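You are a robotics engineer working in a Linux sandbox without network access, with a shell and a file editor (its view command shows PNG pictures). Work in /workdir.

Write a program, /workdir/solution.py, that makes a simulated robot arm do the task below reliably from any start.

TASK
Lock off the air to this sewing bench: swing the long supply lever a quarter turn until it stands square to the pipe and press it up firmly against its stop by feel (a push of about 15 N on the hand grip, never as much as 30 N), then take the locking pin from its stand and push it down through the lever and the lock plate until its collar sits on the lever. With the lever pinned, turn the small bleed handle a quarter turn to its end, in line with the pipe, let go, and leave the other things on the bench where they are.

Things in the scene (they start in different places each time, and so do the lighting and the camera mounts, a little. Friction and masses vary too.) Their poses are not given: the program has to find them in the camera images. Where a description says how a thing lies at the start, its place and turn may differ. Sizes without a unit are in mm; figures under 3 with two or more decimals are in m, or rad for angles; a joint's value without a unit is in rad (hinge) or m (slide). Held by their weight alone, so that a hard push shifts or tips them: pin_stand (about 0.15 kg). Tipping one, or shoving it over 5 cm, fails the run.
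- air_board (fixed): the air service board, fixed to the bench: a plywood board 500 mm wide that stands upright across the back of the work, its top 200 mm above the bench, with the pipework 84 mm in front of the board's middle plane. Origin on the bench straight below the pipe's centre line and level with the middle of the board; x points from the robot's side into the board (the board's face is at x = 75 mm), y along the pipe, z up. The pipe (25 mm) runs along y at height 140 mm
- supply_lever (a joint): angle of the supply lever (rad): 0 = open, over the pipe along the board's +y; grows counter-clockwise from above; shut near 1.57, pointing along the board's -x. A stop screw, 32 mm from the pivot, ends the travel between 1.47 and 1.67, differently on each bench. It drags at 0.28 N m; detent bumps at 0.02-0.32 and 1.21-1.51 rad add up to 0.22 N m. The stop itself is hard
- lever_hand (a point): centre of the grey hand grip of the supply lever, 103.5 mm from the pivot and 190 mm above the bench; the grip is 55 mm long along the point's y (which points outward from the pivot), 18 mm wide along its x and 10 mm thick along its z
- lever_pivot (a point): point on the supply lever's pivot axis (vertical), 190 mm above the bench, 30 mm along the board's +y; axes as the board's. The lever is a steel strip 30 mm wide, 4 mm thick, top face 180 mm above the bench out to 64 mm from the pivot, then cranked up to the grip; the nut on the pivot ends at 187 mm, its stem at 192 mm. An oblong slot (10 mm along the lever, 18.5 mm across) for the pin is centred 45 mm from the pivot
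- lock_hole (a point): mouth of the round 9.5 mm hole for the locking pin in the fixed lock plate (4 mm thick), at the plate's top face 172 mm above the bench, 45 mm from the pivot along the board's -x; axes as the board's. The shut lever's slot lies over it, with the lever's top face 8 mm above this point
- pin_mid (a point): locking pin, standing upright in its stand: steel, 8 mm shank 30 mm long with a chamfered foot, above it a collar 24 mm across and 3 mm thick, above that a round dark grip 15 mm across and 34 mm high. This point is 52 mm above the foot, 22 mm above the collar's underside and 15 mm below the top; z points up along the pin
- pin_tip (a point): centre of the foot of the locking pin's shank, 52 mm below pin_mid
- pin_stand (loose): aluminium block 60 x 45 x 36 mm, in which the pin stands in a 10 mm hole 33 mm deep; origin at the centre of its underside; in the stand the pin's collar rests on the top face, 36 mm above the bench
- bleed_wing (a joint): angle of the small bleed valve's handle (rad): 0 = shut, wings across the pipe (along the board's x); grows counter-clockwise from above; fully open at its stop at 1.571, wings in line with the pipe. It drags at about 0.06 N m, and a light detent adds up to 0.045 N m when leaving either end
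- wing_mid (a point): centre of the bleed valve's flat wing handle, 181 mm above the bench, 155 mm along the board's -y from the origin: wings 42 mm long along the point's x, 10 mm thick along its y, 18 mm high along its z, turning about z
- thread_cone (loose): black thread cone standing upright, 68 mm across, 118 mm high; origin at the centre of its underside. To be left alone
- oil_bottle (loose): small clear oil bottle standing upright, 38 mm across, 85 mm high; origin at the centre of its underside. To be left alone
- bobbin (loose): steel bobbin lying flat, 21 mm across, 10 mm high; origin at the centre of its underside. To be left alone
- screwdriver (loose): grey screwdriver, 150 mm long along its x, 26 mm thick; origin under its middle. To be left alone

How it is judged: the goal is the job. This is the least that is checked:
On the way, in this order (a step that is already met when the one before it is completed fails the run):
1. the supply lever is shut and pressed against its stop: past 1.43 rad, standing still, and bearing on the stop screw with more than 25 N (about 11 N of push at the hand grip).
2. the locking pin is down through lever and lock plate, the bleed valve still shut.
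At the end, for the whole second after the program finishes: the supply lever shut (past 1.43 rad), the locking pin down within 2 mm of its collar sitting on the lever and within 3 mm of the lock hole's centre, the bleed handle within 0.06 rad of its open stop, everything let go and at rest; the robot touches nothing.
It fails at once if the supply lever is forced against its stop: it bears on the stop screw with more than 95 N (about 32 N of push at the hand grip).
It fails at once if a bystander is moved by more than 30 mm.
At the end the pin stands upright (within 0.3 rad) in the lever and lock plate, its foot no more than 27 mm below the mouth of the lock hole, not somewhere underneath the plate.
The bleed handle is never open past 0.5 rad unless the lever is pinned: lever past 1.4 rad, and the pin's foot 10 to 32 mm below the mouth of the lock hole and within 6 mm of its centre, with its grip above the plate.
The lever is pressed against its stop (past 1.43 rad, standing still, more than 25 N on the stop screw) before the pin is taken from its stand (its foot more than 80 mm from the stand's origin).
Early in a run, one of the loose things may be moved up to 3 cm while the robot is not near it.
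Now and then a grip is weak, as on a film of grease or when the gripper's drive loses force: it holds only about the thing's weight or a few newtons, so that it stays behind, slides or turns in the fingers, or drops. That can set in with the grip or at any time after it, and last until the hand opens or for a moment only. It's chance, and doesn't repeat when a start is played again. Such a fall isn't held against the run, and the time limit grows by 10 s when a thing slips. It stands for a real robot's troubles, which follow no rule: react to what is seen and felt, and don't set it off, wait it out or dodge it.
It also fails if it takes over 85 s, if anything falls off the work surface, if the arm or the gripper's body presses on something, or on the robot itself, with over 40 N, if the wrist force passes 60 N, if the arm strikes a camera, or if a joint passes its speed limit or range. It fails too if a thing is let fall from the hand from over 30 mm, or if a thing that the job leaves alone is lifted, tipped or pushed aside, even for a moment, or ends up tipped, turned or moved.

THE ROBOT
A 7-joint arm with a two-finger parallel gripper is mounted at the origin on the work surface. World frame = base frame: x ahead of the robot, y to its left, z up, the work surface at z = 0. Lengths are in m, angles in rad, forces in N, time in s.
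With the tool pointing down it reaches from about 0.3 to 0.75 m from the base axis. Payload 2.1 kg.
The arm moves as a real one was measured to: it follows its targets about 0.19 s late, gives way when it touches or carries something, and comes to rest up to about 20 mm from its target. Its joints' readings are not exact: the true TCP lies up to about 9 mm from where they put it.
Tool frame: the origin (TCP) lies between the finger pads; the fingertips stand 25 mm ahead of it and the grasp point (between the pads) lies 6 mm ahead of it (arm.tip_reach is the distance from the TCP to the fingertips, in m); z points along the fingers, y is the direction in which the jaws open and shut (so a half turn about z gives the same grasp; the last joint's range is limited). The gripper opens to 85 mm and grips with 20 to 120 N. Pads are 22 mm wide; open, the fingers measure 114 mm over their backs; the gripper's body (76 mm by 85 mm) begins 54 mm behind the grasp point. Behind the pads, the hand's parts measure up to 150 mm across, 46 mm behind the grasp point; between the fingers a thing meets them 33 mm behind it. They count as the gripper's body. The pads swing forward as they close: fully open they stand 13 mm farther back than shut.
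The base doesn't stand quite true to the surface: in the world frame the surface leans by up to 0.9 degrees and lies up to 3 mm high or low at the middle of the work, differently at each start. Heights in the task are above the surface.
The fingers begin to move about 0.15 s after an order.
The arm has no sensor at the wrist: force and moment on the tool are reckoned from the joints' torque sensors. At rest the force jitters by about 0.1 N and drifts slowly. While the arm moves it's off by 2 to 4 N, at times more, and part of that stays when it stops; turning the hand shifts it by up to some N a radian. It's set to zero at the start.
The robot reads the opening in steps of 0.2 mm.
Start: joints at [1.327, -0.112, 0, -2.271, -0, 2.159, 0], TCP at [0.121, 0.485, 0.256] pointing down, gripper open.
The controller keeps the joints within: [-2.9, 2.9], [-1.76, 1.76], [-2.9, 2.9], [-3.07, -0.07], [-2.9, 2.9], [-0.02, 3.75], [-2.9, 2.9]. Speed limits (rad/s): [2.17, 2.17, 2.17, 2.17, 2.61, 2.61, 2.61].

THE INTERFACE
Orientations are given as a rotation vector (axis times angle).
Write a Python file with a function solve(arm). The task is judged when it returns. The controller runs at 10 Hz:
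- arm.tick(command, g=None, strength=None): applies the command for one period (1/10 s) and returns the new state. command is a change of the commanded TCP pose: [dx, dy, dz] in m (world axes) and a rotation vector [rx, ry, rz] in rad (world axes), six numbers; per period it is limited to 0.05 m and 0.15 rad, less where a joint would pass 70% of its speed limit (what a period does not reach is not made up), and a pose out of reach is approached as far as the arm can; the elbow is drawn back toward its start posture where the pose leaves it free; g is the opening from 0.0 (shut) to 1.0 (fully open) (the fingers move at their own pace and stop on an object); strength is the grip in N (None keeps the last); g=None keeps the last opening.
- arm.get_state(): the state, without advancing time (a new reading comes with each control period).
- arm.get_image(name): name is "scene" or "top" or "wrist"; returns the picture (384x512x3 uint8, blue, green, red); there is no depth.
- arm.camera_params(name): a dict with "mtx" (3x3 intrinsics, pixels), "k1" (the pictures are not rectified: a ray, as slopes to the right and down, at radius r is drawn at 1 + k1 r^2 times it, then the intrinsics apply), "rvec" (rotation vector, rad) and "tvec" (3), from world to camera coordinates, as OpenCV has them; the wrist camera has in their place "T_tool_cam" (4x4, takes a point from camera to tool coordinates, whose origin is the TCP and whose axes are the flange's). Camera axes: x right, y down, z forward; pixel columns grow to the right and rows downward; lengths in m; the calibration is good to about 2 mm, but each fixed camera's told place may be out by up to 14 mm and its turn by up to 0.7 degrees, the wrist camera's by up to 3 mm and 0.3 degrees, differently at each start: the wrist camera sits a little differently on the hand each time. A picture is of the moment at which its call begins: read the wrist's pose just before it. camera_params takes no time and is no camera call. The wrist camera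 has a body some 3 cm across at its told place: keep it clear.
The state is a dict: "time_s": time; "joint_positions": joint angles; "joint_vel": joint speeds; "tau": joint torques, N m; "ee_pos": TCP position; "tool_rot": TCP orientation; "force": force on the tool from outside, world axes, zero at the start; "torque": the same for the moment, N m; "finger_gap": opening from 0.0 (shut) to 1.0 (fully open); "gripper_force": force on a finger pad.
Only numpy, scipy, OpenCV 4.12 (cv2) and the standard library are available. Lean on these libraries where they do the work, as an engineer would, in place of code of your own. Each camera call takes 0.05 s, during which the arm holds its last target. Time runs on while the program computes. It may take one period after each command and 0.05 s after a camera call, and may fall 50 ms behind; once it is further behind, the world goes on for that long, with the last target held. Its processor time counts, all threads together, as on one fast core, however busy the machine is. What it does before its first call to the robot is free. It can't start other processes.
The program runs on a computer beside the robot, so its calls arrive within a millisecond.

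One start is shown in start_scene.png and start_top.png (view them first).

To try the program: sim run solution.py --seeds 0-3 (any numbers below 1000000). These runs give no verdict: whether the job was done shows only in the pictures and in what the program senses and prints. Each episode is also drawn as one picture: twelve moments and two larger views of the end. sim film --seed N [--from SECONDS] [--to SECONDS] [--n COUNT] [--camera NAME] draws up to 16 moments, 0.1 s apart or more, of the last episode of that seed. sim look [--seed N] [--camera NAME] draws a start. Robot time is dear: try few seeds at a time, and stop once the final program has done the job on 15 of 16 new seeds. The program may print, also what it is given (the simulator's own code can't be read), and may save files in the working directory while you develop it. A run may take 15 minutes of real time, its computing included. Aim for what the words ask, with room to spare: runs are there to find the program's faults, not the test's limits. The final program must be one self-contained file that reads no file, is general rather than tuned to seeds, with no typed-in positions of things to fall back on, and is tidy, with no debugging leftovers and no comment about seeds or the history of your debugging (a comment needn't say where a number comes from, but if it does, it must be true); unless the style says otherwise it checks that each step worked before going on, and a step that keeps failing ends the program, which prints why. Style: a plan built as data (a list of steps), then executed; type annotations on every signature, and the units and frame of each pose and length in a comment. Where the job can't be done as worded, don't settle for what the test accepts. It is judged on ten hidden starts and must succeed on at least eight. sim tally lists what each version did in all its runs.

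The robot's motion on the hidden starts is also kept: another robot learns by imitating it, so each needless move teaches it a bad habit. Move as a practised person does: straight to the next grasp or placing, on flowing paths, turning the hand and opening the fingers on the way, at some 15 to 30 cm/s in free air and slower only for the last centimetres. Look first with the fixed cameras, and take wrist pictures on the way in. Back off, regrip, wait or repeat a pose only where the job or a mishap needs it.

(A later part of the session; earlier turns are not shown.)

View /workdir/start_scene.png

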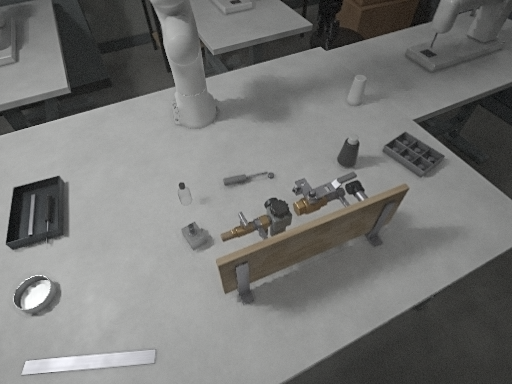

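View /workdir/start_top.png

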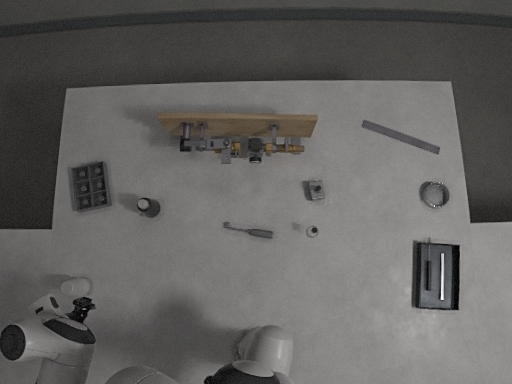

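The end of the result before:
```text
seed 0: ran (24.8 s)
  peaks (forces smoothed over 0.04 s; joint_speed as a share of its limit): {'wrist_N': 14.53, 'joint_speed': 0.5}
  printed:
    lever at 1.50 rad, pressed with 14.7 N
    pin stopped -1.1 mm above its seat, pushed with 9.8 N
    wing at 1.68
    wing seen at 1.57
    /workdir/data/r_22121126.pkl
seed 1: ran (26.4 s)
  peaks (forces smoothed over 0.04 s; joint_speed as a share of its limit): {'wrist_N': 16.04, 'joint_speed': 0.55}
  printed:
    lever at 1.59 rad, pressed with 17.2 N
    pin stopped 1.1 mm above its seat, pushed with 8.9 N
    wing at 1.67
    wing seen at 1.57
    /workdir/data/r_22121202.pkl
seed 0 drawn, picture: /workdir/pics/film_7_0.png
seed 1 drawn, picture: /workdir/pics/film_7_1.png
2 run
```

```bash
cd /workdir/dev; python3 show.py 1126 ft 3.5 30; python3 show.py 1126 i 12.5 17.5
```

View /tmp/a.png

View /workdir/pics/film_7_1.png

```text
8.50 stand [520.7 319.   14.5 142.5   0.2   0.1] 0.73 111 [0.9  0.65 2.9 ]
8.50 stand [ 503.8  284.6   15.6 1037.8   -0.1    0.1] 0.19 110 [1.22 0.69 4.57]
8.75 stand [521.2 319.4  15.7 133.8   0.4   0.1] 0.88 109 [0.6  0.27 1.97]
9.00 stand [521.4 320.   15.9 130.2   0.4   0.1] 0.84 112 [0.51 0.32 1.55]
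9.25 stand [520.7 320.9  15.3 127.3   0.4   0.1] 0.80 129 [0.43 0.29 1.24]
9.50 stand [519.7 322.   14.7 124.9   0.3   0.1] 0.81 155 [0.37 0.25 0.92]
9.75 stand [519.  322.7  14.4 121.9   0.3   0.1] 0.74 173 [0.36 0.23 0.74]
10.00 stand [518.3 323.2  14.1 120.8   0.3   0.1] 0.77 189 [0.29 0.2  0.56]
10.25 stand [518.1 323.3  14.1 119.2   0.2   0.2] 0.78 179 [0.27 0.18 0.46]
11.20 held_pin [ 0.5 -0.1 12.1  2.8  0.1] 0.60 25 [0.69 0.38 1.3 ]
11.65 held_pin [ 0.9  0.  11.8  3.1  0. ] 0.54 24 [0.7  0.43 1.33]
12.10 held_pin [-0.1  0.3 11.9  6.2 -0.9] 0.78 27 [0.66 0.33 1.28]
12.55 held_pin [-0.1  0.3 11.8  7.8 -1.5] 0.85 26 [0.47 0.27 0.97]
12.80 held_pin [-0.2  0.4 11.8  8.3 -1.9] 0.85 26 [0.37 0.23 0.75]
12.80 board [ 597.2   70.5  189.4   -7.    -2.8 -202.4 1498.    -0. ] 0.76 210 [0.28 0.32 0.57]
13.05 held_pin [-0.1  0.4 11.6  8.7 -1.7] 0.67 24 [0.32 0.23 0.63]
13.05 board [ 596.3   70.4  188.9   -7.9   -4.  -202.1 1495.6   -0. ] 0.82 327 [0.2  0.18 0.43]
13.30 held_pin [-0.1  0.4 11.7  8.  -1.9] 0.62 26 [0.29 0.23 0.55]
13.30 board [ 596.    70.6  188.6   -8.5   -4.8 -201.4 1495.7   -0. ] 0.84 334 [0.18 0.16 0.37]
13.55 held_pin [-0.2  0.4 11.7  6.7 -1.9] 0.74 27 [0.26 0.22 0.49]
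13.55 board [ 595.9   71.3  188.4   -8.7   -5.5 -200.7 1496.4   -0. ] 0.85 319 [0.17 0.17 0.34]
13.80 held_pin [-0.3  0.5 11.8  6.8 -2. ] 0.79 28 [0.25 0.21 0.46]
13.80 board [ 595.9   71.4  188.3   -8.8   -6.2 -200.3 1497.    -0. ] 0.86 318 [0.17 0.17 0.33]
14.05 held_pin [-0.3  0.5 11.8  7.  -1.8] 0.86 28 [0.23 0.2  0.43]
14.05 board [ 595.9   71.4  188.2   -9.    -6.7 -200.  1496.6   -0. ] 0.84 322 [0.17 0.17 0.33]
14.30 held_pin [-0.3  0.5 11.8  7.1 -1.9] 0.86 28 [0.23 0.19 0.42]
14.30 board [ 595.9   71.4  188.2   -9.1   -7.3 -199.8 1496.5   -0. ] 0.86 323 [0.17 0.16 0.33]
14.55 held_pin [-0.3  0.5 11.8  7.3 -1.6] 0.86 28 [0.22 0.18 0.41]
14.55 board [ 596.    71.3  188.2   -9.2   -7.7 -199.5 1496.3   -0. ] 0.87 323 [0.17 0.16 0.33]
14.80 held_pin [-0.4  0.5 11.8  7.4 -1.4] 0.86 28 [0.22 0.18 0.4 ]
14.80 board [ 596.    71.3  188.3   -9.2   -8.1 -199.2 1495.9   -0. ] 0.86 323 [0.17 0.16 0.32]
18.25 board [ 595.7   70.7  187.8   -9.8   -7.6 -197.7 1495.4   11.2] 0.75 434 [0.15 0.13 0.28]
18.50 board [ 595.2   70.8  187.7  -10.    -8.7 -193.4 1504.1   27.9] 0.52 462 [0.19 0.18 0.33]
18.50 board [ 594.6   69.4  186.9  -10.4   -6.6 -196.  1491.4    5.4] 0.71 470 [0.17 0.15 0.29]
18.75 board [ 594.    69.8  187.6  -10.4   -6.  -195.2 1490.9   27.9] 0.55 342 [0.28 0.15 0.29]
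18.75 board [ 594.    69.8  187.6  -10.4   -6.  -195.2 1490.9   27.9] 0.55 342 [0.28 0.15 0.29]
19.00 board [ 593.8   69.3  186.5  -10.6   -6.3 -194.7 1491.4   15.8] 0.57 311 [0.26 0.16 0.42]
19.00 board [ 593.8   69.3  186.5  -10.6   -6.3 -194.7 1491.4   15.8] 0.57 311 [0.26 0.16 0.42]
23.45 board [ 594.    69.7  186.9  -10.5   -6.8 -195.9 1491.4 1568.6] 0.60 193 [0.37 0.41 0.54]
23.45 board [ 594.1   70.6  186.8  -10.2   -6.8 -195.2 1491.4 1568.9] 0.66 193 [0.38 0.38 0.51]
3.60 shut_l [615.  198.9 235.7] [-1.72  -0.019 -0.004] [  0.5   3.4 -15.8   3.8] [ -3.  -16.6  -1.1] -0.72 g49.9 0 p0.0
3.70 shut_l [615.4 198.2 227.7] [-1.72  -0.018 -0.003] [ -0.2   4.2 -12.9   3.9] [ -2.4 -15.7  -0. ] -0.66 g49.9 0 p0.0
3.80 shut_l [615.  198.7 219. ] [-1.719 -0.017 -0.004] [ 0.1  3.8 -8.1  3.3] [ -2.9 -16.3   0.1] -0.70 g49.9 0 p0.0
3.90 shut_l [614.2 199.5 212.1] [-1.717 -0.016 -0.005] [ 0.8  3.  -2.3  2.1] [ -2.7 -15.7  -0.7] -0.65 g49.9 0 p0.0
4.00 shut_l [613.7 200.3 208.8] [-1.716 -0.015 -0.008] [1.3 2.2 1.  1. ] [ -3.2 -14.8  -0.3] -0.64 g44.0 0 p0.0
4.10 shut_l [613.5 200.9 208.5] [-1.716 -0.013 -0.01 ] [1.5 1.7 1.3 0.5] [ -2.7 -15.   -0.3] -0.61 g29.3 0 p0.0
4.20 shut_l [613.7 201.3 208.3] [-1.716 -0.01  -0.01 ] [1.3 1.3 1.5 0.4] [ -2.7 -14.9  -0.1] -0.61 g22.6 0 p0.0
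4.30 shut_l [614.2 201.8 208.3] [-1.716 -0.007 -0.009] [-2.3  1.   1.6 30.3] [ -1.6 -16.   -0.8] -0.64 g22.6 0 p3.0
4.40 shut_l [613.2 202.7 207.5] [-1.707 -0.008 -0.01 ] [-7.5  0.2  2.3 81.3] [ -2.5 -16.3  -0.9] -0.69 g22.6 0 p3.0
4.50 shut_l [612.1 202.9 207.3] [-1.67  -0.013 -0.005] [-15.6  -0.3   2.5 134.4] [  1.5 -17.3  -0.3] -0.74 g22.6 2 p3.0
4.60 shut_l [609.7 202.9 207.2] [-1.606 -0.015  0.001] [-25.4  -1.4   2.6 190.4] [  2.6 -16.5   0.2] -0.76 g22.6 2 p3.0
4.70 shut_l [603.8 203.  207.1] [-1.514 -0.013  0.003] [-31.6  -4.2   2.7 218.5] [  3.5 -15.7   0.9] -0.73 g22.6 2 p3.0
4.80 shut_l [593.9 202.9 207. ] [-1.404 -0.01   0.001] [-33.3  -8.1   2.8 228.8] [  2.8 -14.8  -0.2] -0.71 g22.6 1 p3.0
4.90 shut_l [581.7 201.4 206.9] [-1.287 -0.008 -0.002] [-32.2 -12.    3.  232. ] [  3.9 -14.6  -1.2] -0.73 g22.6 2 p3.0
5.00 shut_l [569.7 198.4 206.7] [-1.168 -0.005 -0.003] [-30.4 -15.7   3.1 232.9] [  4.2 -13.2  -2.1] -0.69 g22.6 2 p3.0
5.10 shut_l [557.8 193.8 206.6] [-1.048 -0.002 -0.003] [-28.  -19.    3.4 232.9] [  4.3 -11.7  -1.6] -0.66 g22.6 2 p3.0
5.20 shut_l [546.5 187.6 206.4] [-0.928  0.001 -0.003] [-25.1 -21.8   3.6 232.5] [  5.5 -10.1  -2.8] -0.66 g22.6 2 p3.0
5.30 shut_l [535.8 179.9 206.2] [-0.808  0.004 -0.003] [-21.8 -23.9   3.9 232.3] [ 6.5 -8.5 -3.2] -0.63 g22.6 2 p3.0
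5.40 shut_l [526.1 170.6 206. ] [-0.688  0.006 -0.003] [-17.9 -24.5   4.1 223.8] [ 5.2 -8.8 -3.3] -0.63 g22.6 2 p3.0
5.50 shut_l [517.6 160.2 205.8] [-0.572  0.009 -0.002] [-13.2 -21.6   4.3 189.6] [ 5.6 -7.6 -3.2] -0.55 g22.6 2 p3.0
5.60 shut_l [510.9 149.6 205.7] [-0.473  0.009 -0.   ] [ -8.6 -15.9   4.5 142.2] [ 6.4 -6.  -2.8] -0.51 g22.6 2 p3.0
5.70 shut_l [506.4 140.7 205.7] [-0.4    0.009 -0.   ] [-4.9 -9.   4.5 89.8] [ 8.6 -7.7 -4.9] -0.54 g22.6 2 p3.0
5.80 shut_l [503.7 134.3 206.2] [-0.352  0.01  -0.001] [-2.2 -2.6  4.  42.7] [ 6.3 -7.4 -3.6] -0.42 g22.6 1 p3.0
5.90 shut_l [502.6 131.5 207.2] [-0.331  0.01  -0.   ] [-1.4 -1.1  3.1 33.3] [ 6.7 -8.9 -2.6] -0.48 g22.6 1 p3.0
6.00 shut_l [502.4 131.2 207.9] [-0.319  0.008  0.001] [-1.8 -2.7  2.3 40.6] [ 7.  -7.2 -2.5] -0.45 g22.6 1 p3.0
6.10 shut_l [502.3 130.7 208.1] [-0.302  0.008  0.   ] [-2.2 -4.2  2.2 44.3] [ 7.7 -5.8 -3.4] -0.46 g22.6 1 p5.5
6.20 shut_l [501.7 128.4 208. ] [-0.284  0.009  0.   ] [-2.2 -4.   2.3 47.1] [ 8.7 -3.  -2.1] -0.51 g22.6 4 p5.5
6.30 shut_l [501.7 128.1 208. ] [-0.262  0.006  0.002] [-2.6 -5.2  2.3 40.7] [ 8.8 -1.6 -3.2] -0.56 g22.6 4 p5.5
6.40 shut_l [501.9 128.  208.1] [-0.245  0.004  0.003] [-2.9 -6.   2.2 32.4] [ 9.9 -1.1 -3.3] -0.62 g22.6 4 p7.5
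6.50 shut_l [502.  127.7 208.1] [-0.233  0.004  0.004] [-3.2 -6.5  2.2 28.1] [ 9.5  1.9 -3.5] -0.63 g22.6 6 p9.1
6.60 shut_l [502.  127.5 208.1] [-0.224  0.004  0.004] [-3.4 -7.1  2.2 26.2] [10.1  3.7 -4. ] -0.67 g22.6 7 p9.8
6.70 shut_l [502.1 127.5 208.1] [-0.217  0.004  0.004] [-3.4 -7.2  2.2 20.5] [10.7  5.7 -4.7] -0.67 g22.6 7 p9.8
6.80 shut_l [502.1 127.5 208.1] [-0.212  0.003  0.004] [-3.5 -7.3  2.2 16.6] [ 9.4  5.5 -4.5] -0.62 g22.6 7 p9.3
6.90 shut_l [502.2 127.6 208.1] [-0.209  0.003  0.004] [-3.6 -7.5  2.2 14.8] [ 9.7  5.1 -4.2] -0.62 g22.6 7 p9.1
7.00 shut_l [502.2 127.6 208.1] [-0.207  0.003  0.004] [-3.6 -7.5  2.2 13.2] [ 9.5  5.  -4.8] -0.62 g22.6 7 p8.9
7.10 shut_l [502.2 127.6 208.1] [-0.206  0.003  0.004] [-0.  -0.1 -0.  -1. ] [ 9.2  4.3 -4.4] -0.60 g22.6 6 p9.5
7.20 shut_l [502.2 127.9 208.1] [-0.206  0.003  0.004] [-0.  -0.3 -0.  -1.3] [ 9.1  1.2 -4.1] -0.58 g22.6 5 p3.2
7.30 shut_l [502.3 128.5 208.2] [-0.205  0.002  0.005] [-0.1 -0.9 -0.1 -2.4] [ 9.7 -5.2 -4.5] -0.55 g22.6 2 p0.0
7.40 shut_l [502.3 128.7 208.2] [-0.204  0.002  0.005] [-0.1 -1.1 -0.1 -2.7] [ 6.2 -8.8 -0.9] -0.46 g28.4 0 p0.0
7.50 shut_l [502.4 128.1 208.2] [-0.205  0.002  0.005] [-0.3 -0.5 -0.1 -1.6] [ 7.2 -8.6 -0.3] -0.49 g43.2 0 p0.0
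7.60 take_p [502.6 127.6 208.2] [-0.206  0.002  0.005] [-0.4  0.   3.6 -0.5] [ 7.1 -8.2 -0.9] -0.48 g44.9 0 p0.0
7.70 take_p [502.8 127.7 208.6] [-0.206  0.001  0.005] [-0.6 -0.1 10.6 -0.6] [ 6.8 -8.1 -1.7] -0.47 g44.9 0 p0.0
7.80 take_p [503.3 128.3 211.9] [-0.205  0.001  0.006] [-1.1 -0.7 17.  -1.6] [ 6.1 -8.7 -1.5] -0.43 g44.9 0 p0.0
7.90 take_p [503.5 129.1 218.8] [-0.204  0.003  0.005] [-0.7  5.  19.7 -2.5] [ 6.4 -8.6 -1.3] -0.46 g44.9 0 p0.0
8.00 take_p [503.7 131.5 228.8] [-0.204  0.003  0.006] [ 0.2 15.5 15.7 -2.5] [ 5.7 -9.3 -0.5] -0.41 g44.9 0 p0.0
8.10 take_p [504.  138.5 239.4] [-0.204  0.001  0.007] [ 1.7 27.9  7.4 -0.8] [ 6.4 -9.5 -0.4] -0.46 g44.9 0 p0.0
8.20 take_p [504.5 150.9 247.1] [-0.207 -0.002  0.008] [ 3.6 41.4 -0.3  2.5] [  5.8 -10.1   0.7] -0.45 g44.9 0 p0.0
8.30 take_p [504.5 169.6 251.2] [-0.209 -0.005  0.01 ] [ 5.9 48.7 -4.5  5.5] [ 5.7 -9.9 -0.2] -0.46 g44.9 0 p0.0
8.40 take_p [505.2 194.3 252.2] [-0.209 -0.01   0.013] [ 7.6 49.8 -5.4  6.8] [ 5.4 -9.1  0. ] -0.43 g44.9 0 p0.0
8.50 take_p [505.6 221.7 251.3] [-0.205 -0.01   0.014] [ 9.5 48.3 -4.5  4.3] [ 6.4 -8.2 -0.7] -0.46 g44.9 0 p0.0
8.65 take_p [506.6 260.5 249.9] [-0.199 -0.006  0.008] [11.7 39.2 -3.2 -1. ] [ 5.8 -8.4 -0.1] -0.43 g44.9 0 p0.0
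8.75 take_p [508.6 281.  249. ] [-0.197 -0.004  0.005] [11.1 30.9 -7.  -1.9] [ 6.5 -8.4 -1. ] -0.45 g44.9 0 p0.0
8.90 take_p [512.5 307.1 246.2] [-0.196 -0.005  0.005] [  8.3  11.9 -21.2  -3.2] [ 6.3 -8.5 -0. ] -0.46 g44.9 0 p0.0
9.00 take_p [514.2 315.6 239.1] [-0.195 -0.004  0.001] [  6.7   3.4 -30.1  -3.6] [ 5.2 -8.4  1.5] -0.40 g44.9 0 p0.0
9.15 take_p [517.8 319.7 218.2] [-0.191 -0.004  0.003] [  3.2  -0.4 -38.7  -7.8] [ 6.4 -7.7  0.4] -0.42 g44.9 0 p0.0
9.25 take_p [519.7 319.9 200.9] [-0.191 -0.005  0.004] [  1.4  -0.5 -37.4  -7.7] [ 6.5 -8.8  0.9] -0.45 g44.9 0 p0.0
9.40 take_p [520.  318.6 170.6] [-0.195 -0.002  0.003] [  1.    1.4 -33.9  -3.9] [ 5.2 -9.7 -1. ] -0.39 g44.9 0 p0.0
9.50 take_p [520.  318.7 153.2] [-0.198 -0.002  0.002] [  0.8   1.7 -28.8  -1. ] [ 6.4 -8.2 -0.6] -0.44 g44.9 0 p0.0
9.65 take_p [518.7 319.5 128.4] [-0.199 -0.001  0.001] [  1.7   1.6 -24.1  -0.3] [  5.4 -10.1  -0.5] -0.43 g44.9 0 p0.0
9.75 take_p [518.3 320.5 115.6] [-0.199 -0.     0.002] [  2.    0.9 -21.   -0.4] [ 5.6 -9.7 -0.3] -0.44 g44.9 0 p0.0
9.90 take_p [518.3 321.5  98.4] [-0.198  0.001  0.002] [  1.3   0.6 -16.3  -0.5] [ 5.8 -8.8  0.2] -0.41 g44.9 0 p0.0
10.00 take_p [518.5 321.5  89.5] [-0.199  0.001  0.002] [  0.8   0.9 -10.8  -0.1] [ 5.4 -9.1 -1.1] -0.40 g44.9 0 p0.0
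10.15 take_p [518.1 321.9  79.1] [-0.199  0.002  0.002] [ 0.6  1.  -2.8 -0.2] [ 7.  -8.6 -0.1] -0.46 g44.9 0 p0.0
10.25 take_p [517.5 322.5  75.7] [-0.198  0.003  0.001] [ 1.1  0.5  0.6 -0.5] [ 6.4 -9.  -0.7] -0.43 g44.9 0 p0.0
10.40 take_p [517.6 323.5  75.9] [-0.197  0.002  0.001] [ 0.7 -0.3  0.3 -1.8] [ 6.2 -8.3 -0.2] -0.43 g44.9 0 p0.0
10.50 take_p [518.1 323.6  76.2] [-0.197  0.001  0.002] [ 0.2 -0.4 -0.1 -1.7] [ 6.  -8.1 -0.8] -0.43 g39.1 0 p0.0
10.60 take_p [518.2 323.5  76.2] [-0.198  0.001  0.002] [ 0.1 -0.3 -0.1 -1.4] [ 6.1 -8.3 -0.6] -0.41 g24.3 0 p0.0
10.70 take_p [518.4 323.3  76.5] [-0.198  0.     0.002] [-0.1 -0.1 -0.3 -1.1] [ 6.9 -7.9  0. ] -0.40 g13.5 49 p0.0
10.80 take_p [518.4 323.2  76.4] [-0.198  0.     0.001] [-0.1 -0.  -0.3 -1.2] [ 6.  -7.8 -0.5] -0.40 g13.5 49 p0.0
10.90 insert [518.4 323.3  76.4] [-0.197 -0.001  0.001] [-0.1 -0.1  2.5 -1.7] [ 5.8 -7.8  0.1] -0.40 g13.5 49 p0.0
11.00 insert [518.4 323.3  76.5] [-0.197 -0.001  0.   ] [-0.1 -0.1  7.8 -1.9] [ 5.9 -7.8 -1.5] -0.42 g13.5 49 p0.0
11.10 insert [518.8 323.3  77.8] [-0.197 -0.002  0.001] [-0.5 -0.2 12.8 -1.7] [ 5.3 -9.1 -2.3] -0.41 g13.5 49 p0.0
11.20 insert [518.8 323.1  81.4] [-0.197 -0.002  0.   ] [-0.5  0.1 21.9 -1.6] [ 5.5 -8.2 -2.9] -0.42 g13.5 49 p0.0
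11.35 insert [518.6 322.6  93.3] [-0.199 -0.002 -0.001] [-0.3  0.6 38.4 -0.2] [ 5.2 -7.4 -2.2] -0.37 g13.5 49 p0.0
11.45 insert [518.3 322.1 106.3] [-0.199 -0.001 -0.003] [-0.   1.1 48.5  0.2] [ 6.  -9.2 -3.3] -0.43 g13.5 49 p0.0
11.55 insert [519.6 322.2 127.2] [-0.199  0.001 -0.006] [-1.3  1.  53.5  0.2] [ 5.3 -8.6 -3.4] -0.37 g13.5 49 p0.0
11.65 insert [521.8 323.  153.8] [-0.199  0.001 -0.006] [-3.5  0.2 51.3  0.4] [ 7.  -9.1 -1.6] -0.46 g13.5 49 p0.0
11.80 insert [523.1 323.3 194.8] [-0.2   -0.003 -0.003] [-4.8 -0.1 50.9  0.9] [ 7.  -8.1 -1.1] -0.46 g13.5 49 p0.0
11.90 insert [522.  322.4 219.3] [-0.2   -0.002 -0.005] [-3.7  0.8 50.4  1.1] [ 6.9 -9.1 -2.7] -0.46 g13.5 49 p0.0
12.00 insert [521.3 322.  246.7] [-0.201 -0.002 -0.007] [-1.8 -5.2 40.   2.5] [ 6.1 -9.1 -1.7] -0.43 g13.5 49 p0.0
12.10 insert [520.9 320.5 272.4] [-0.202 -0.005 -0.005] [  0.8 -16.4  22.7   2.9] [ 5.7 -8.  -0.1] -0.42 g13.5 49 p0.0
12.25 insert [521.7 308.4 296.1] [-0.199 -0.01  -0.003] [  5.9 -37.9   1.    0.3] [ 4.2 -7.  -0. ] -0.38 g13.5 49 p0.0
12.35 insert [526.3 294.4 301.4] [-0.196 -0.015 -0.   ] [  5.8 -49.4  -6.2  -3.1] [ 5.1 -5.9  0.6] -0.40 g13.5 49 p0.0
12.45 insert [532.1 269.4 300. ] [-0.195 -0.009 -0.004] [  4.4 -50.   -6.6  -4.2] [ 5.1 -7.8 -0.7] -0.41 g13.5 49 p0.0
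12.55 insert [539.  239.7 296.1] [-0.197 -0.003 -0.007] [  1.6 -44.3  -4.5  -2.4] [ 6.5 -7.9 -0.5] -0.43 g13.5 49 p0.0
12.70 insert [546.8 198.7 291.1] [-0.201  0.002 -0.007] [  0.8 -43.2  -2.5   2.1] [ 6.7 -9.2 -1.3] -0.44 g13.5 49 p0.0
12.80 insert [549.9 175.8 289.2] [-0.199  0.003 -0.007] [  1.5 -41.7  -2.1   0.4] [ 6.5 -7.  -1.4] -0.44 g13.5 49 p0.0
12.95 insert [554.8 138.5 286.9] [-0.2    0.005 -0.006] [  1.  -25.2  -5.8   1. ] [  6.6 -10.6  -1. ] -0.45 g13.5 49 p0.0
13.05 insert [557.  120.2 284.9] [-0.202  0.005 -0.004] [-0.1 -9.2 -9.   1.6] [ 6.6 -9.2 -0.3] -0.46 g13.5 49 p0.0
13.20 insert [558.  105.5 278.1] [-0.203  0.005 -0.004] [ -0.    4.3 -13.3   1.7] [  6.1 -10.5  -0.8] -0.43 g13.5 49 p0.0
13.30 insert [557.5 105.2 272.3] [-0.203  0.004 -0.004] [  0.7   4.4 -12.    1.5] [ 5.6 -9.5 -0.7] -0.43 g13.5 49 p0.0
13.45 insert [557.  107.1 261.5] [-0.2    0.005 -0.005] [ 1.2  2.5 -6.2 -2.2] [ 5.2 -8.1 -0.9] -0.37 g13.5 49 p0.0
13.55 insert [557.2 107.7 256.2] [-0.199  0.007 -0.006] [ 1.   2.  -1.2 -2.5] [ 6.  -8.4 -1.9] -0.42 g13.5 49 p0.0
13.70 insert [557.3 107.8 252.5] [-0.2    0.01  -0.008] [ 0.8  2.2  2.1 -1.1] [ 6.1 -9.5 -1.7] -0.44 g13.5 49 p0.0
13.80 insert [557.4 108.4 252.7] [-0.199  0.01  -0.007] [ 0.8  1.9  1.9 -1.6] [ 6.6 -9.  -0.9] -0.45 g13.5 49 p0.0
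13.95 insert [557.6 109.6 253.2] [-0.198  0.009 -0.006] [ 0.8  0.9  1.3 -3. ] [ 4.6 -8.3 -0.7] -0.34 g13.5 49 p0.0
14.05 insert [557.5 109.9 253.3] [-0.197  0.009 -0.006] [ 0.8  0.7  1.3 -3. ] [ 5.1 -7.9 -0.9] -0.38 g13.5 49 p0.0
14.20 insert [557.6 109.4 253.2] [-0.198  0.009 -0.006] [ 0.8  1.2  1.2 -1.8] [ 5.3 -8.4 -0.9] -0.39 g13.5 49 p0.0
14.30 insert [557.7 109.1 253.3] [-0.199  0.009 -0.005] [ 0.7  1.6  1.2 -1. ] [ 5.1 -8.5 -0.9] -0.37 g13.5 49 p0.0
14.45 insert [557.9 109.1 253.4] [-0.199  0.009 -0.005] [ 0.5  1.5  1.  -0.8] [ 5.4 -9.  -1. ] -0.39 g13.5 49 p0.0
14.55 insert [558.  109.3 253.5] [-0.199  0.009 -0.005] [ 0.5  1.2  0.9 -0.6] [ 5.1 -9.2 -1. ] -0.39 g13.5 49 p0.0
14.70 insert [558.2 109.7 253.9] [-0.201  0.008 -0.004] [0.3 0.8 0.5 0.9] [ 5.8 -8.9 -1.8] -0.42 g13.5 49 p0.0
14.80 insert [558.1 109.9 254.2] [-0.2    0.009 -0.004] [0.3 0.5 0.2 0.6] [ 5.9 -9.  -1.8] -0.42 g13.5 49 p0.0
14.95 insert [558.1 110.3 254.1] [-0.199  0.009 -0.004] [ 0.4  0.1 -0.5  0.1] [ 6.1 -9.  -1.6] -0.44 g13.5 49 p0.0
15.05 insert [558.  110.4 253.5] [-0.199  0.01  -0.004] [ 0.5 -0.1 -0.9 -0. ] [ 5.7 -9.4 -0.7] -0.42 g13.5 49 p0.0
15.15 insert [558.4 110.4 252.2] [-0.199  0.01  -0.004] [ 0.1 -0.1 -1.1  0.2] [ 4.7 -9.3 -1. ] -0.38 g13.5 49 p0.0
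15.25 insert [559.  110.4 250.3] [-0.2    0.009 -0.004] [-0.5 -0.1 -0.9  0.5] [ 6.3 -9.  -0.8] -0.43 g13.5 49 p0.0
15.35 insert [558.7 110.1 248.3] [-0.2    0.008 -0.003] [-0.1  0.1 -0.9  0.8] [ 6.3 -9.1 -1.8] -0.44 g13.5 49 p0.0
15.45 insert [558.  109.9 247.5] [-0.2    0.01  -0.004] [ 0.5  0.4 -2.1  1.1] [ 5.7 -8.9 -1.7] -0.41 g13.5 49 p0.0
15.55 insert [558.3 109.9 247.3] [-0.2    0.009 -0.003] [ 0.2  0.3 -3.9  1.1] [ 5.5 -9.6 -1.5] -0.41 g13.5 49 p0.0
15.65 insert [559.1 110.1 245.1] [-0.2    0.005 -0.002] [-0.5  0.1 -3.7  1. ] [ 7.3 -8.6 -1.3] -0.49 g13.5 49 p0.0
15.75 insert [558.5 109.9 241.4] [-0.2    0.005 -0.002] [ 0.1  0.3 -2.   1.2] [ 6.3 -8.7 -1.1] -0.44 g13.5 49 p0.0
15.85 insert [557.4 109.6 238.5] [-0.201  0.009 -0.003] [ 1.1  0.6 -1.1  1.4] [ 4.2 -9.   0.1] -0.37 g13.5 49 p0.0
15.95 insert [558.1 109.7 238.2] [-0.201  0.007 -0.002] [ 0.5  0.5 -2.8  1.5] [ 5.6 -7.8 -0.6] -0.39 g13.5 49 p0.0
16.05 insert [558.4 109.8 237.4] [-0.201  0.007 -0.002] [ 0.1  0.3 -4.   1.4] [ 5.6 -8.4 -0.7] -0.41 g13.5 49 p0.0
16.15 insert [558.  109.8 236. ] [-0.2    0.008 -0.003] [ 0.5  0.2 -4.6  1.2] [ 5.7 -8.6 -1.3] -0.41 g13.5 49 p0.0
16.25 insert [557.9 109.8 233.7] [-0.2    0.007 -0.002] [ 0.7  0.2 -4.8  1.2] [ 5.8 -9.   0.3] -0.42 g13.5 49 p0.0
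16.35 insert [557.9 109.8 231.1] [-0.2    0.006 -0.002] [ 0.7  0.2 -5.2  1.2] [ 4.3 -9.4 -0.1] -0.37 g13.5 49 p0.0
16.45 insert [558.2 109.8 228.4] [-0.201  0.007 -0.002] [ 0.4  0.2 -6.   1.3] [ 7.1 -8.7 -1.1] -0.48 g13.5 49 p0.0
16.55 insert [558.6 109.8 225.1] [-0.201  0.007 -0.002] [ 0.   0.2 -6.7  1.5] [ 6.7 -7.8 -0.6] -0.44 g13.5 49 p0.0
16.65 insert [558.2 109.7 221. ] [-0.201  0.006 -0.002] [ 0.4  0.2 -6.5  1.5] [ 6.  -7.5 -1.2] -0.41 g13.5 49 p0.0
16.75 insert [558.3 110.1 218.4] [-0.2    0.004 -0.001] [ 0.3 -0.3 -7.6  0.8] [ 5.8 -7.8  1. ] -0.43 g13.5 49 p0.0
16.85 insert [559.  110.2 218.4] [-0.2    0.002  0.   ] [ -0.3  -0.4 -11.2   0.9] [ 5.1 -8.4  3.9] -0.44 g13.5 49 p0.0
16.95 insert [559.  110.2 218.3] [-0.2    0.001  0.   ] [ -0.5  -0.4 -13.5   0.9] [ 3.8 -9.4  8. ] -0.46 g13.5 50 p0.0
17.05 insert [559.1 110.2 218.3] [-0.2    0.001  0.001] [-0. -0.  0.  0.] [ 3.6 -9.5  9.2] -0.46 g13.5 50 p0.0
17.15 insert [559.1 110.3 218.4] [-0.2    0.001  0.001] [-0.  -0.1 -0.1 -0.1] [ 5.6 -9.2 -0.9] -0.46 g19.3 0 p0.0
17.25 insert [559.1 110.4 218.4] [-0.2    0.001  0.001] [-0.  -0.2 -0.1 -0.2] [ 5.6 -9.2 -0.4] -0.43 g34.1 0 p0.0
17.35 insert [559.1 110.4 218.4] [-0.2    0.001  0.001] [-0.  -0.2 -0.1 -0.3] [ 6.2 -9.4 -0.5] -0.46 g39.9 0 p0.0
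17.45 open_b [559.1 110.4 218.4] [-0.2    0.001  0.001] [-0.  -0.2  3.3 -0.2] [  5.7 -10.2  -0.9] -0.45 g39.9 0 p0.0
17.55 open_b [559.4 110.4 218.9] [-0.2    0.     0.002] [-0.3 -0.2  9.7 -0.1] [ 5.4 -9.9 -1.9] -0.45 g39.9 0 p0.0
17.65 open_b [560.2 110.8 221.9] [-0.2   -0.001  0.003] [-1.2 -0.6 13.7 -0.4] [ 5.5 -9.7 -2.4] -0.44 g39.9 0 p0.0
17.75 open_b [560.6 111.3 227.9] [-0.199 -0.001  0.003] [-1.4 -7.5 15.5 -1.1] [ 5.2 -7.6 -0.9] -0.39 g39.9 0 p0.0
17.85 open_b [560.9 109.7 235.9] [-0.2   -0.001  0.002] [ -1.3 -18.8  12.7   0.1] [ 6.2 -7.  -1.5] -0.43 g41.9 0 p0.0
17.95 open_b [560.7 102.9 243.4] [-0.201 -0.002  0.004] [ -0.4 -31.4   7.7   1. ] [ 5.9 -7.3  0.3] -0.46 g42.1 0 p0.0
18.05 open_b [561.1  88.8 249.7] [-0.201 -0.003  0.004] [  0.  -43.1   4.6   1.6] [ 5.3 -6.6 -0.1] -0.41 g42.1 0 p0.0
18.15 open_b [562.7  67.  254.4] [-0.202 -0.005  0.004] [ -0.8 -47.    3.2   2.3] [ 5.7 -7.7 -0.6] -0.44 g42.1 0 p0.0
18.25 open_b [565.2  39.5 257.4] [-0.203 -0.01   0.004] [ -2.4 -45.4   3.5   3.5] [ 6.7 -8.2 -0.9] -0.50 g42.1 0 p0.0
18.40 open_b [564.9  -2.2 260. ] [-0.207 -0.008  0.001] [ -0.9 -43.1   5.7  11.9] [ 6.3 -9.6 -0.8] -0.48 g42.1 0 p0.0
18.50 open_b [562.9 -26.1 261.7] [-0.203 -0.006 -0.   ] [  1.6 -38.    3.5  11.9] [ 4.9 -8.3  0.1] -0.42 g42.1 0 p0.0
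18.65 open_b [561.5 -61.6 264.9] [-0.2   -0.006 -0.002] [  3.3 -19.9  -6.6  12.3] [ 5.3 -9.5  0.3] -0.43 g42.1 0 p0.0
18.75 open_b [561.2 -76.3 264.8] [-0.198 -0.006  0.001] [  3.3  -5.6 -12.4   9.1] [ 6.1 -9.6  0.3] -0.46 g42.1 0 p0.0
18.90 open_b [561.4 -86.5 257.7] [-0.197 -0.005  0.001] [  2.8   4.  -17.6   6. ] [ 7.1 -9.7 -0.3] -0.50 g42.1 0 p0.0
19.00 open_b [562.4 -86.4 250.2] [-0.196 -0.005 -0.   ] [  1.9   4.  -16.9   5.5] [ 5.7 -9.5  0.5] -0.44 g42.1 0 p0.0
19.15 open_b [562.7 -84.  236.2] [-0.193 -0.003 -0.001] [  1.5   1.5 -16.5   2. ] [ 6.4 -9.  -0.8] -0.49 g42.1 0 p0.0
19.25 open_b [563.1 -82.8 228. ] [-0.192 -0.004 -0.001] [  1.1   0.4 -13.2   1.4] [ 6.8 -8.4  0.1] -0.48 g42.1 0 p0.0
19.35 open_b [562.9 -82.6 219.6] [-0.193 -0.003 -0.002] [ 1.3  0.2 -8.3  1.9] [ 5.3 -9.1 -1.7] -0.44 g42.1 0 p0.0
19.45 open_b [562.5 -83.3 213.1] [-0.194 -0.001 -0.002] [ 1.7  0.9 -2.8  3.3] [ 6.6 -8.5 -0.3] -0.47 g42.1 0 p0.0
19.55 open_b [561.9 -83.8 210. ] [-0.195  0.003 -0.003] [2.4 1.3 0.3 4.1] [ 7.  -8.  -0.2] -0.47 g36.0 0 p0.0
19.65 open_b [562.  -83.3 209.9] [-0.194  0.003 -0.002] [2.2 0.9 0.4 3.5] [ 6.8 -7.7  0.9] -0.45 g21.3 0 p0.0
19.75 open_b [562.9 -80.4 210.3] [-0.19   0.002 -0.   ] [ 1.3 -2.1  0.  -0.9] [  3.7 -12.2  -3.7] -0.47 g8.9 32 p0.0
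19.85 open_b [562.9 -80.6 210.2] [-0.189  0.003 -0.001] [ 1.4 -1.9  0.1 -1.5] [ 4.7 -7.5  1.8] -0.48 g8.9 33 p0.0
19.95 open_b [562.9 -80.6 210.2] [-0.189  0.003 -0.   ] [ 1.4 -1.8  0.1 28.7] [ 4.1 -7.2  2.5] -0.48 g8.9 33 p0.0
20.05 open_b [562.9 -80.6 210.2] [-0.181  0.003  0.   ] [ 1.3 -1.8  0.1 80.8] [ 3.4 -6.9  3.2] -0.51 g8.9 33 p0.0
20.15 open_b [562.9 -80.7 210.2] [-0.146  0.003  0.001] [  1.3  -1.8   0.1 135.3] [ 3.6 -7.3  3.4] -0.52 g8.9 33 p0.0
20.25 open_b [562.9 -80.7 210.2] [-0.082  0.002  0.002] [  1.3  -1.7   0.1 191.7] [ 3.  -6.7  2.7] -0.53 g8.9 33 p0.0
20.35 open_b [562.9 -80.8 210.2] [0.01  0.002 0.004] [  1.4  -1.6   0.1 218.9] [ 2.3 -7.1  3.3] -0.43 g8.9 33 p0.0
20.45 open_b [562.9 -80.9 210.2] [0.121 0.001 0.005] [  1.4  -1.5   0.1 228.7] [ 3.4 -4.9  2.1] -0.40 g8.9 33 p0.0
20.55 open_b [562.9 -81.  210.1] [0.237 0.    0.007] [  1.3  -1.4   0.1 232.7] [ 3.7 -5.   2.8] -0.39 g8.9 34 p0.0
20.65 open_b [562.9 -81.1 210.1] [ 0.355 -0.001  0.008] [  1.3  -1.3   0.1 234.4] [ 3.2 -3.9  3.4] -0.34 g8.9 34 p0.0
20.75 open_b [562.9 -81.2 210.1] [ 0.475 -0.002  0.008] [  1.3  -1.2   0.1 234.6] [ 1.5 -2.8  3.8] -0.21 g8.9 34 p0.0
20.85 open_b [563.  -81.2 210.2] [ 0.595 -0.003  0.007] [  1.3  -1.2   0.1 234.3] [ 2.4 -2.2  2.9] -0.24 g8.9 33 p0.0
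20.95 open_b [563.  -81.3 210.2] [ 0.715 -0.004  0.007] [  1.2  -1.1   0.1 234.4] [ 2.8 -1.2  2.1] -0.23 g8.9 33 p0.0
21.05 open_b [563.  -81.4 210.2] [ 0.835 -0.005  0.007] [  1.2  -1.1   0.1 234.6] [ 1.4 -1.4  0.8] -0.11 g8.9 33 p0.0
21.15 open_b [563.  -81.4 210.2] [ 0.955 -0.006  0.006] [  1.2  -1.    0.1 214.8] [ 3.2 -0.4  0.3] -0.14 g8.9 33 p0.0
21.25 open_b [563.  -81.4 210.2] [ 1.066 -0.007  0.005] [  1.2  -1.    0.1 183.6] [ 3.3 -0.3 -1. ] -0.12 g8.9 33 p0.0
21.35 open_b [563.1 -81.4 210.2] [ 1.161 -0.007  0.004] [  1.2  -1.    0.  148.6] [ 2.6 -0.9 -0.3] -0.10 g8.9 33 p0.0
21.45 open_b [563.1 -81.4 210.2] [ 1.237 -0.008  0.004] [  1.2  -1.    0.1 111.9] [ 1.4  1.1 -2.4] -0.09 g8.9 33 p0.0
21.55 open_b [563.1 -81.4 210.2] [ 1.296 -0.008  0.004] [ 1.1 -1.   0.1 93.7] [ 2.9  0.5 -2.3] -0.10 g8.9 33 p0.0
21.65 open_b [563.1 -81.4 210.2] [ 1.343 -0.008  0.003] [ 1.1 -1.   0.1 86.6] [ 2.   0.6 -2. ] -0.09 g8.9 33 p0.0
21.75 open_b [563.2 -81.4 210.2] [ 1.385 -0.007  0.003] [ 1.1 -1.   0.1 84.3] [ 2.4  2.  -1.2] -0.30 g8.9 33 p0.0
21.85 open_b [563.2 -81.4 210.2] [ 1.415 -0.008  0.003] [ 1.1 -1.   0.1 90.8] [-0.4  1.3  1.2] -0.74 g9.1 38 p0.0
21.95 open_b [563.2 -81.4 210.2] [ 1.44  -0.008  0.002] [ 1.1 -1.   0.1 91.8] [-2.1  1.6  1.8] -1.03 g9.1 47 p0.0
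22.05 open_b [563.2 -81.4 210.2] [ 1.461 -0.008  0.002] [ 1.  -1.   0.  87.2] [-3.1  2.   3.1] -1.26 g9.1 56 p0.0
22.15 open_b [563.2 -81.4 210.2] [ 1.475 -0.008  0.002] [ 1.  -1.   0.  79.2] [-2.9  1.8  2.7] -1.44 g9.1 62 p0.0
22.25 open_b [563.2 -81.4 210.2] [ 1.482 -0.008  0.002] [ 1.  -1.   0.  71.6] [-3.6  2.   2.7] -1.53 g9.1 65 p0.0
22.35 open_b [563.2 -81.4 210.2] [ 1.485 -0.008  0.002] [ 0.   0.   0.  -2.1] [-3.2  2.4  3. ] -1.57 g9.1 66 p0.0
22.45 open_b [563.1 -81.5 210. ] [ 1.477 -0.009  0.002] [0.1 0.  0.2 5.7] [-1.3  0.8 -0.3] -0.02 g15.0 0 p0.0
22.55 open_b [563.1 -81.5 210. ] [ 1.477 -0.009  0.002] [0.1 0.  0.3 5.7] [-1.4  0.5 -0.4] 0.02 g29.7 0 p0.0
22.65 open_b [563.1 -81.5 210. ] [ 1.477 -0.009  0.002] [0.1 0.1 0.3 5.7] [-1.3  0.2 -0. ] 0.01 g39.9 0 p0.0
22.75 open_b [563.1 -81.5 210. ] [ 1.477 -0.009  0.002] [0.1 0.1 3.  5.8] [-1.1  0.4 -0.5] -0.00 g39.9 0 p0.0
22.85 open_b [563.  -81.4 210.2] [ 1.478 -0.009  0.003] [0.2 0.  8.3 4.9] [-1.8  0.7 -0.3] -0.01 g39.9 0 p0.0
22.95 open_b [563.  -81.4 212.5] [ 1.48  -0.009  0.007] [ 0.2  0.  14.3  2.5] [-1.5  0.2 -0.3] 0.03 g39.9 0 p0.0
23.05 open_b [563.4 -81.4 217.8] [ 1.48  -0.009  0.009] [-0.2  0.  19.9  2.4] [-2.3 -0.2 -0.6] 0.06 g39.9 0 p0.0
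23.15 open_b [563.8 -81.5 226.4] [ 1.48 -0.01  0.01] [-0.6  0.  21.1  2.2] [-1.7  0.9 -2.1] 0.01 g39.9 0 p0.0
23.25 open_b [564.  -81.5 237.2] [ 1.48 -0.01  0.01] [-0.8  0.1 17.3  2.1] [-1.8 -0.1 -0.6] 0.05 g39.9 0 p0.0
23.35 open_b [564.  -81.6 247.9] [ 1.48  -0.01   0.008] [-0.8  0.2 10.8  2.1] [-1.8  0.7 -0.1] 0.01 g39.9 0 p0.0
23.45 open_b [563.7 -81.6 256.3] [ 1.48  -0.01   0.006] [-0.5  0.2  4.   2.2] [-2.   1.1  0.4] -0.01 g39.9 0 p0.0
```

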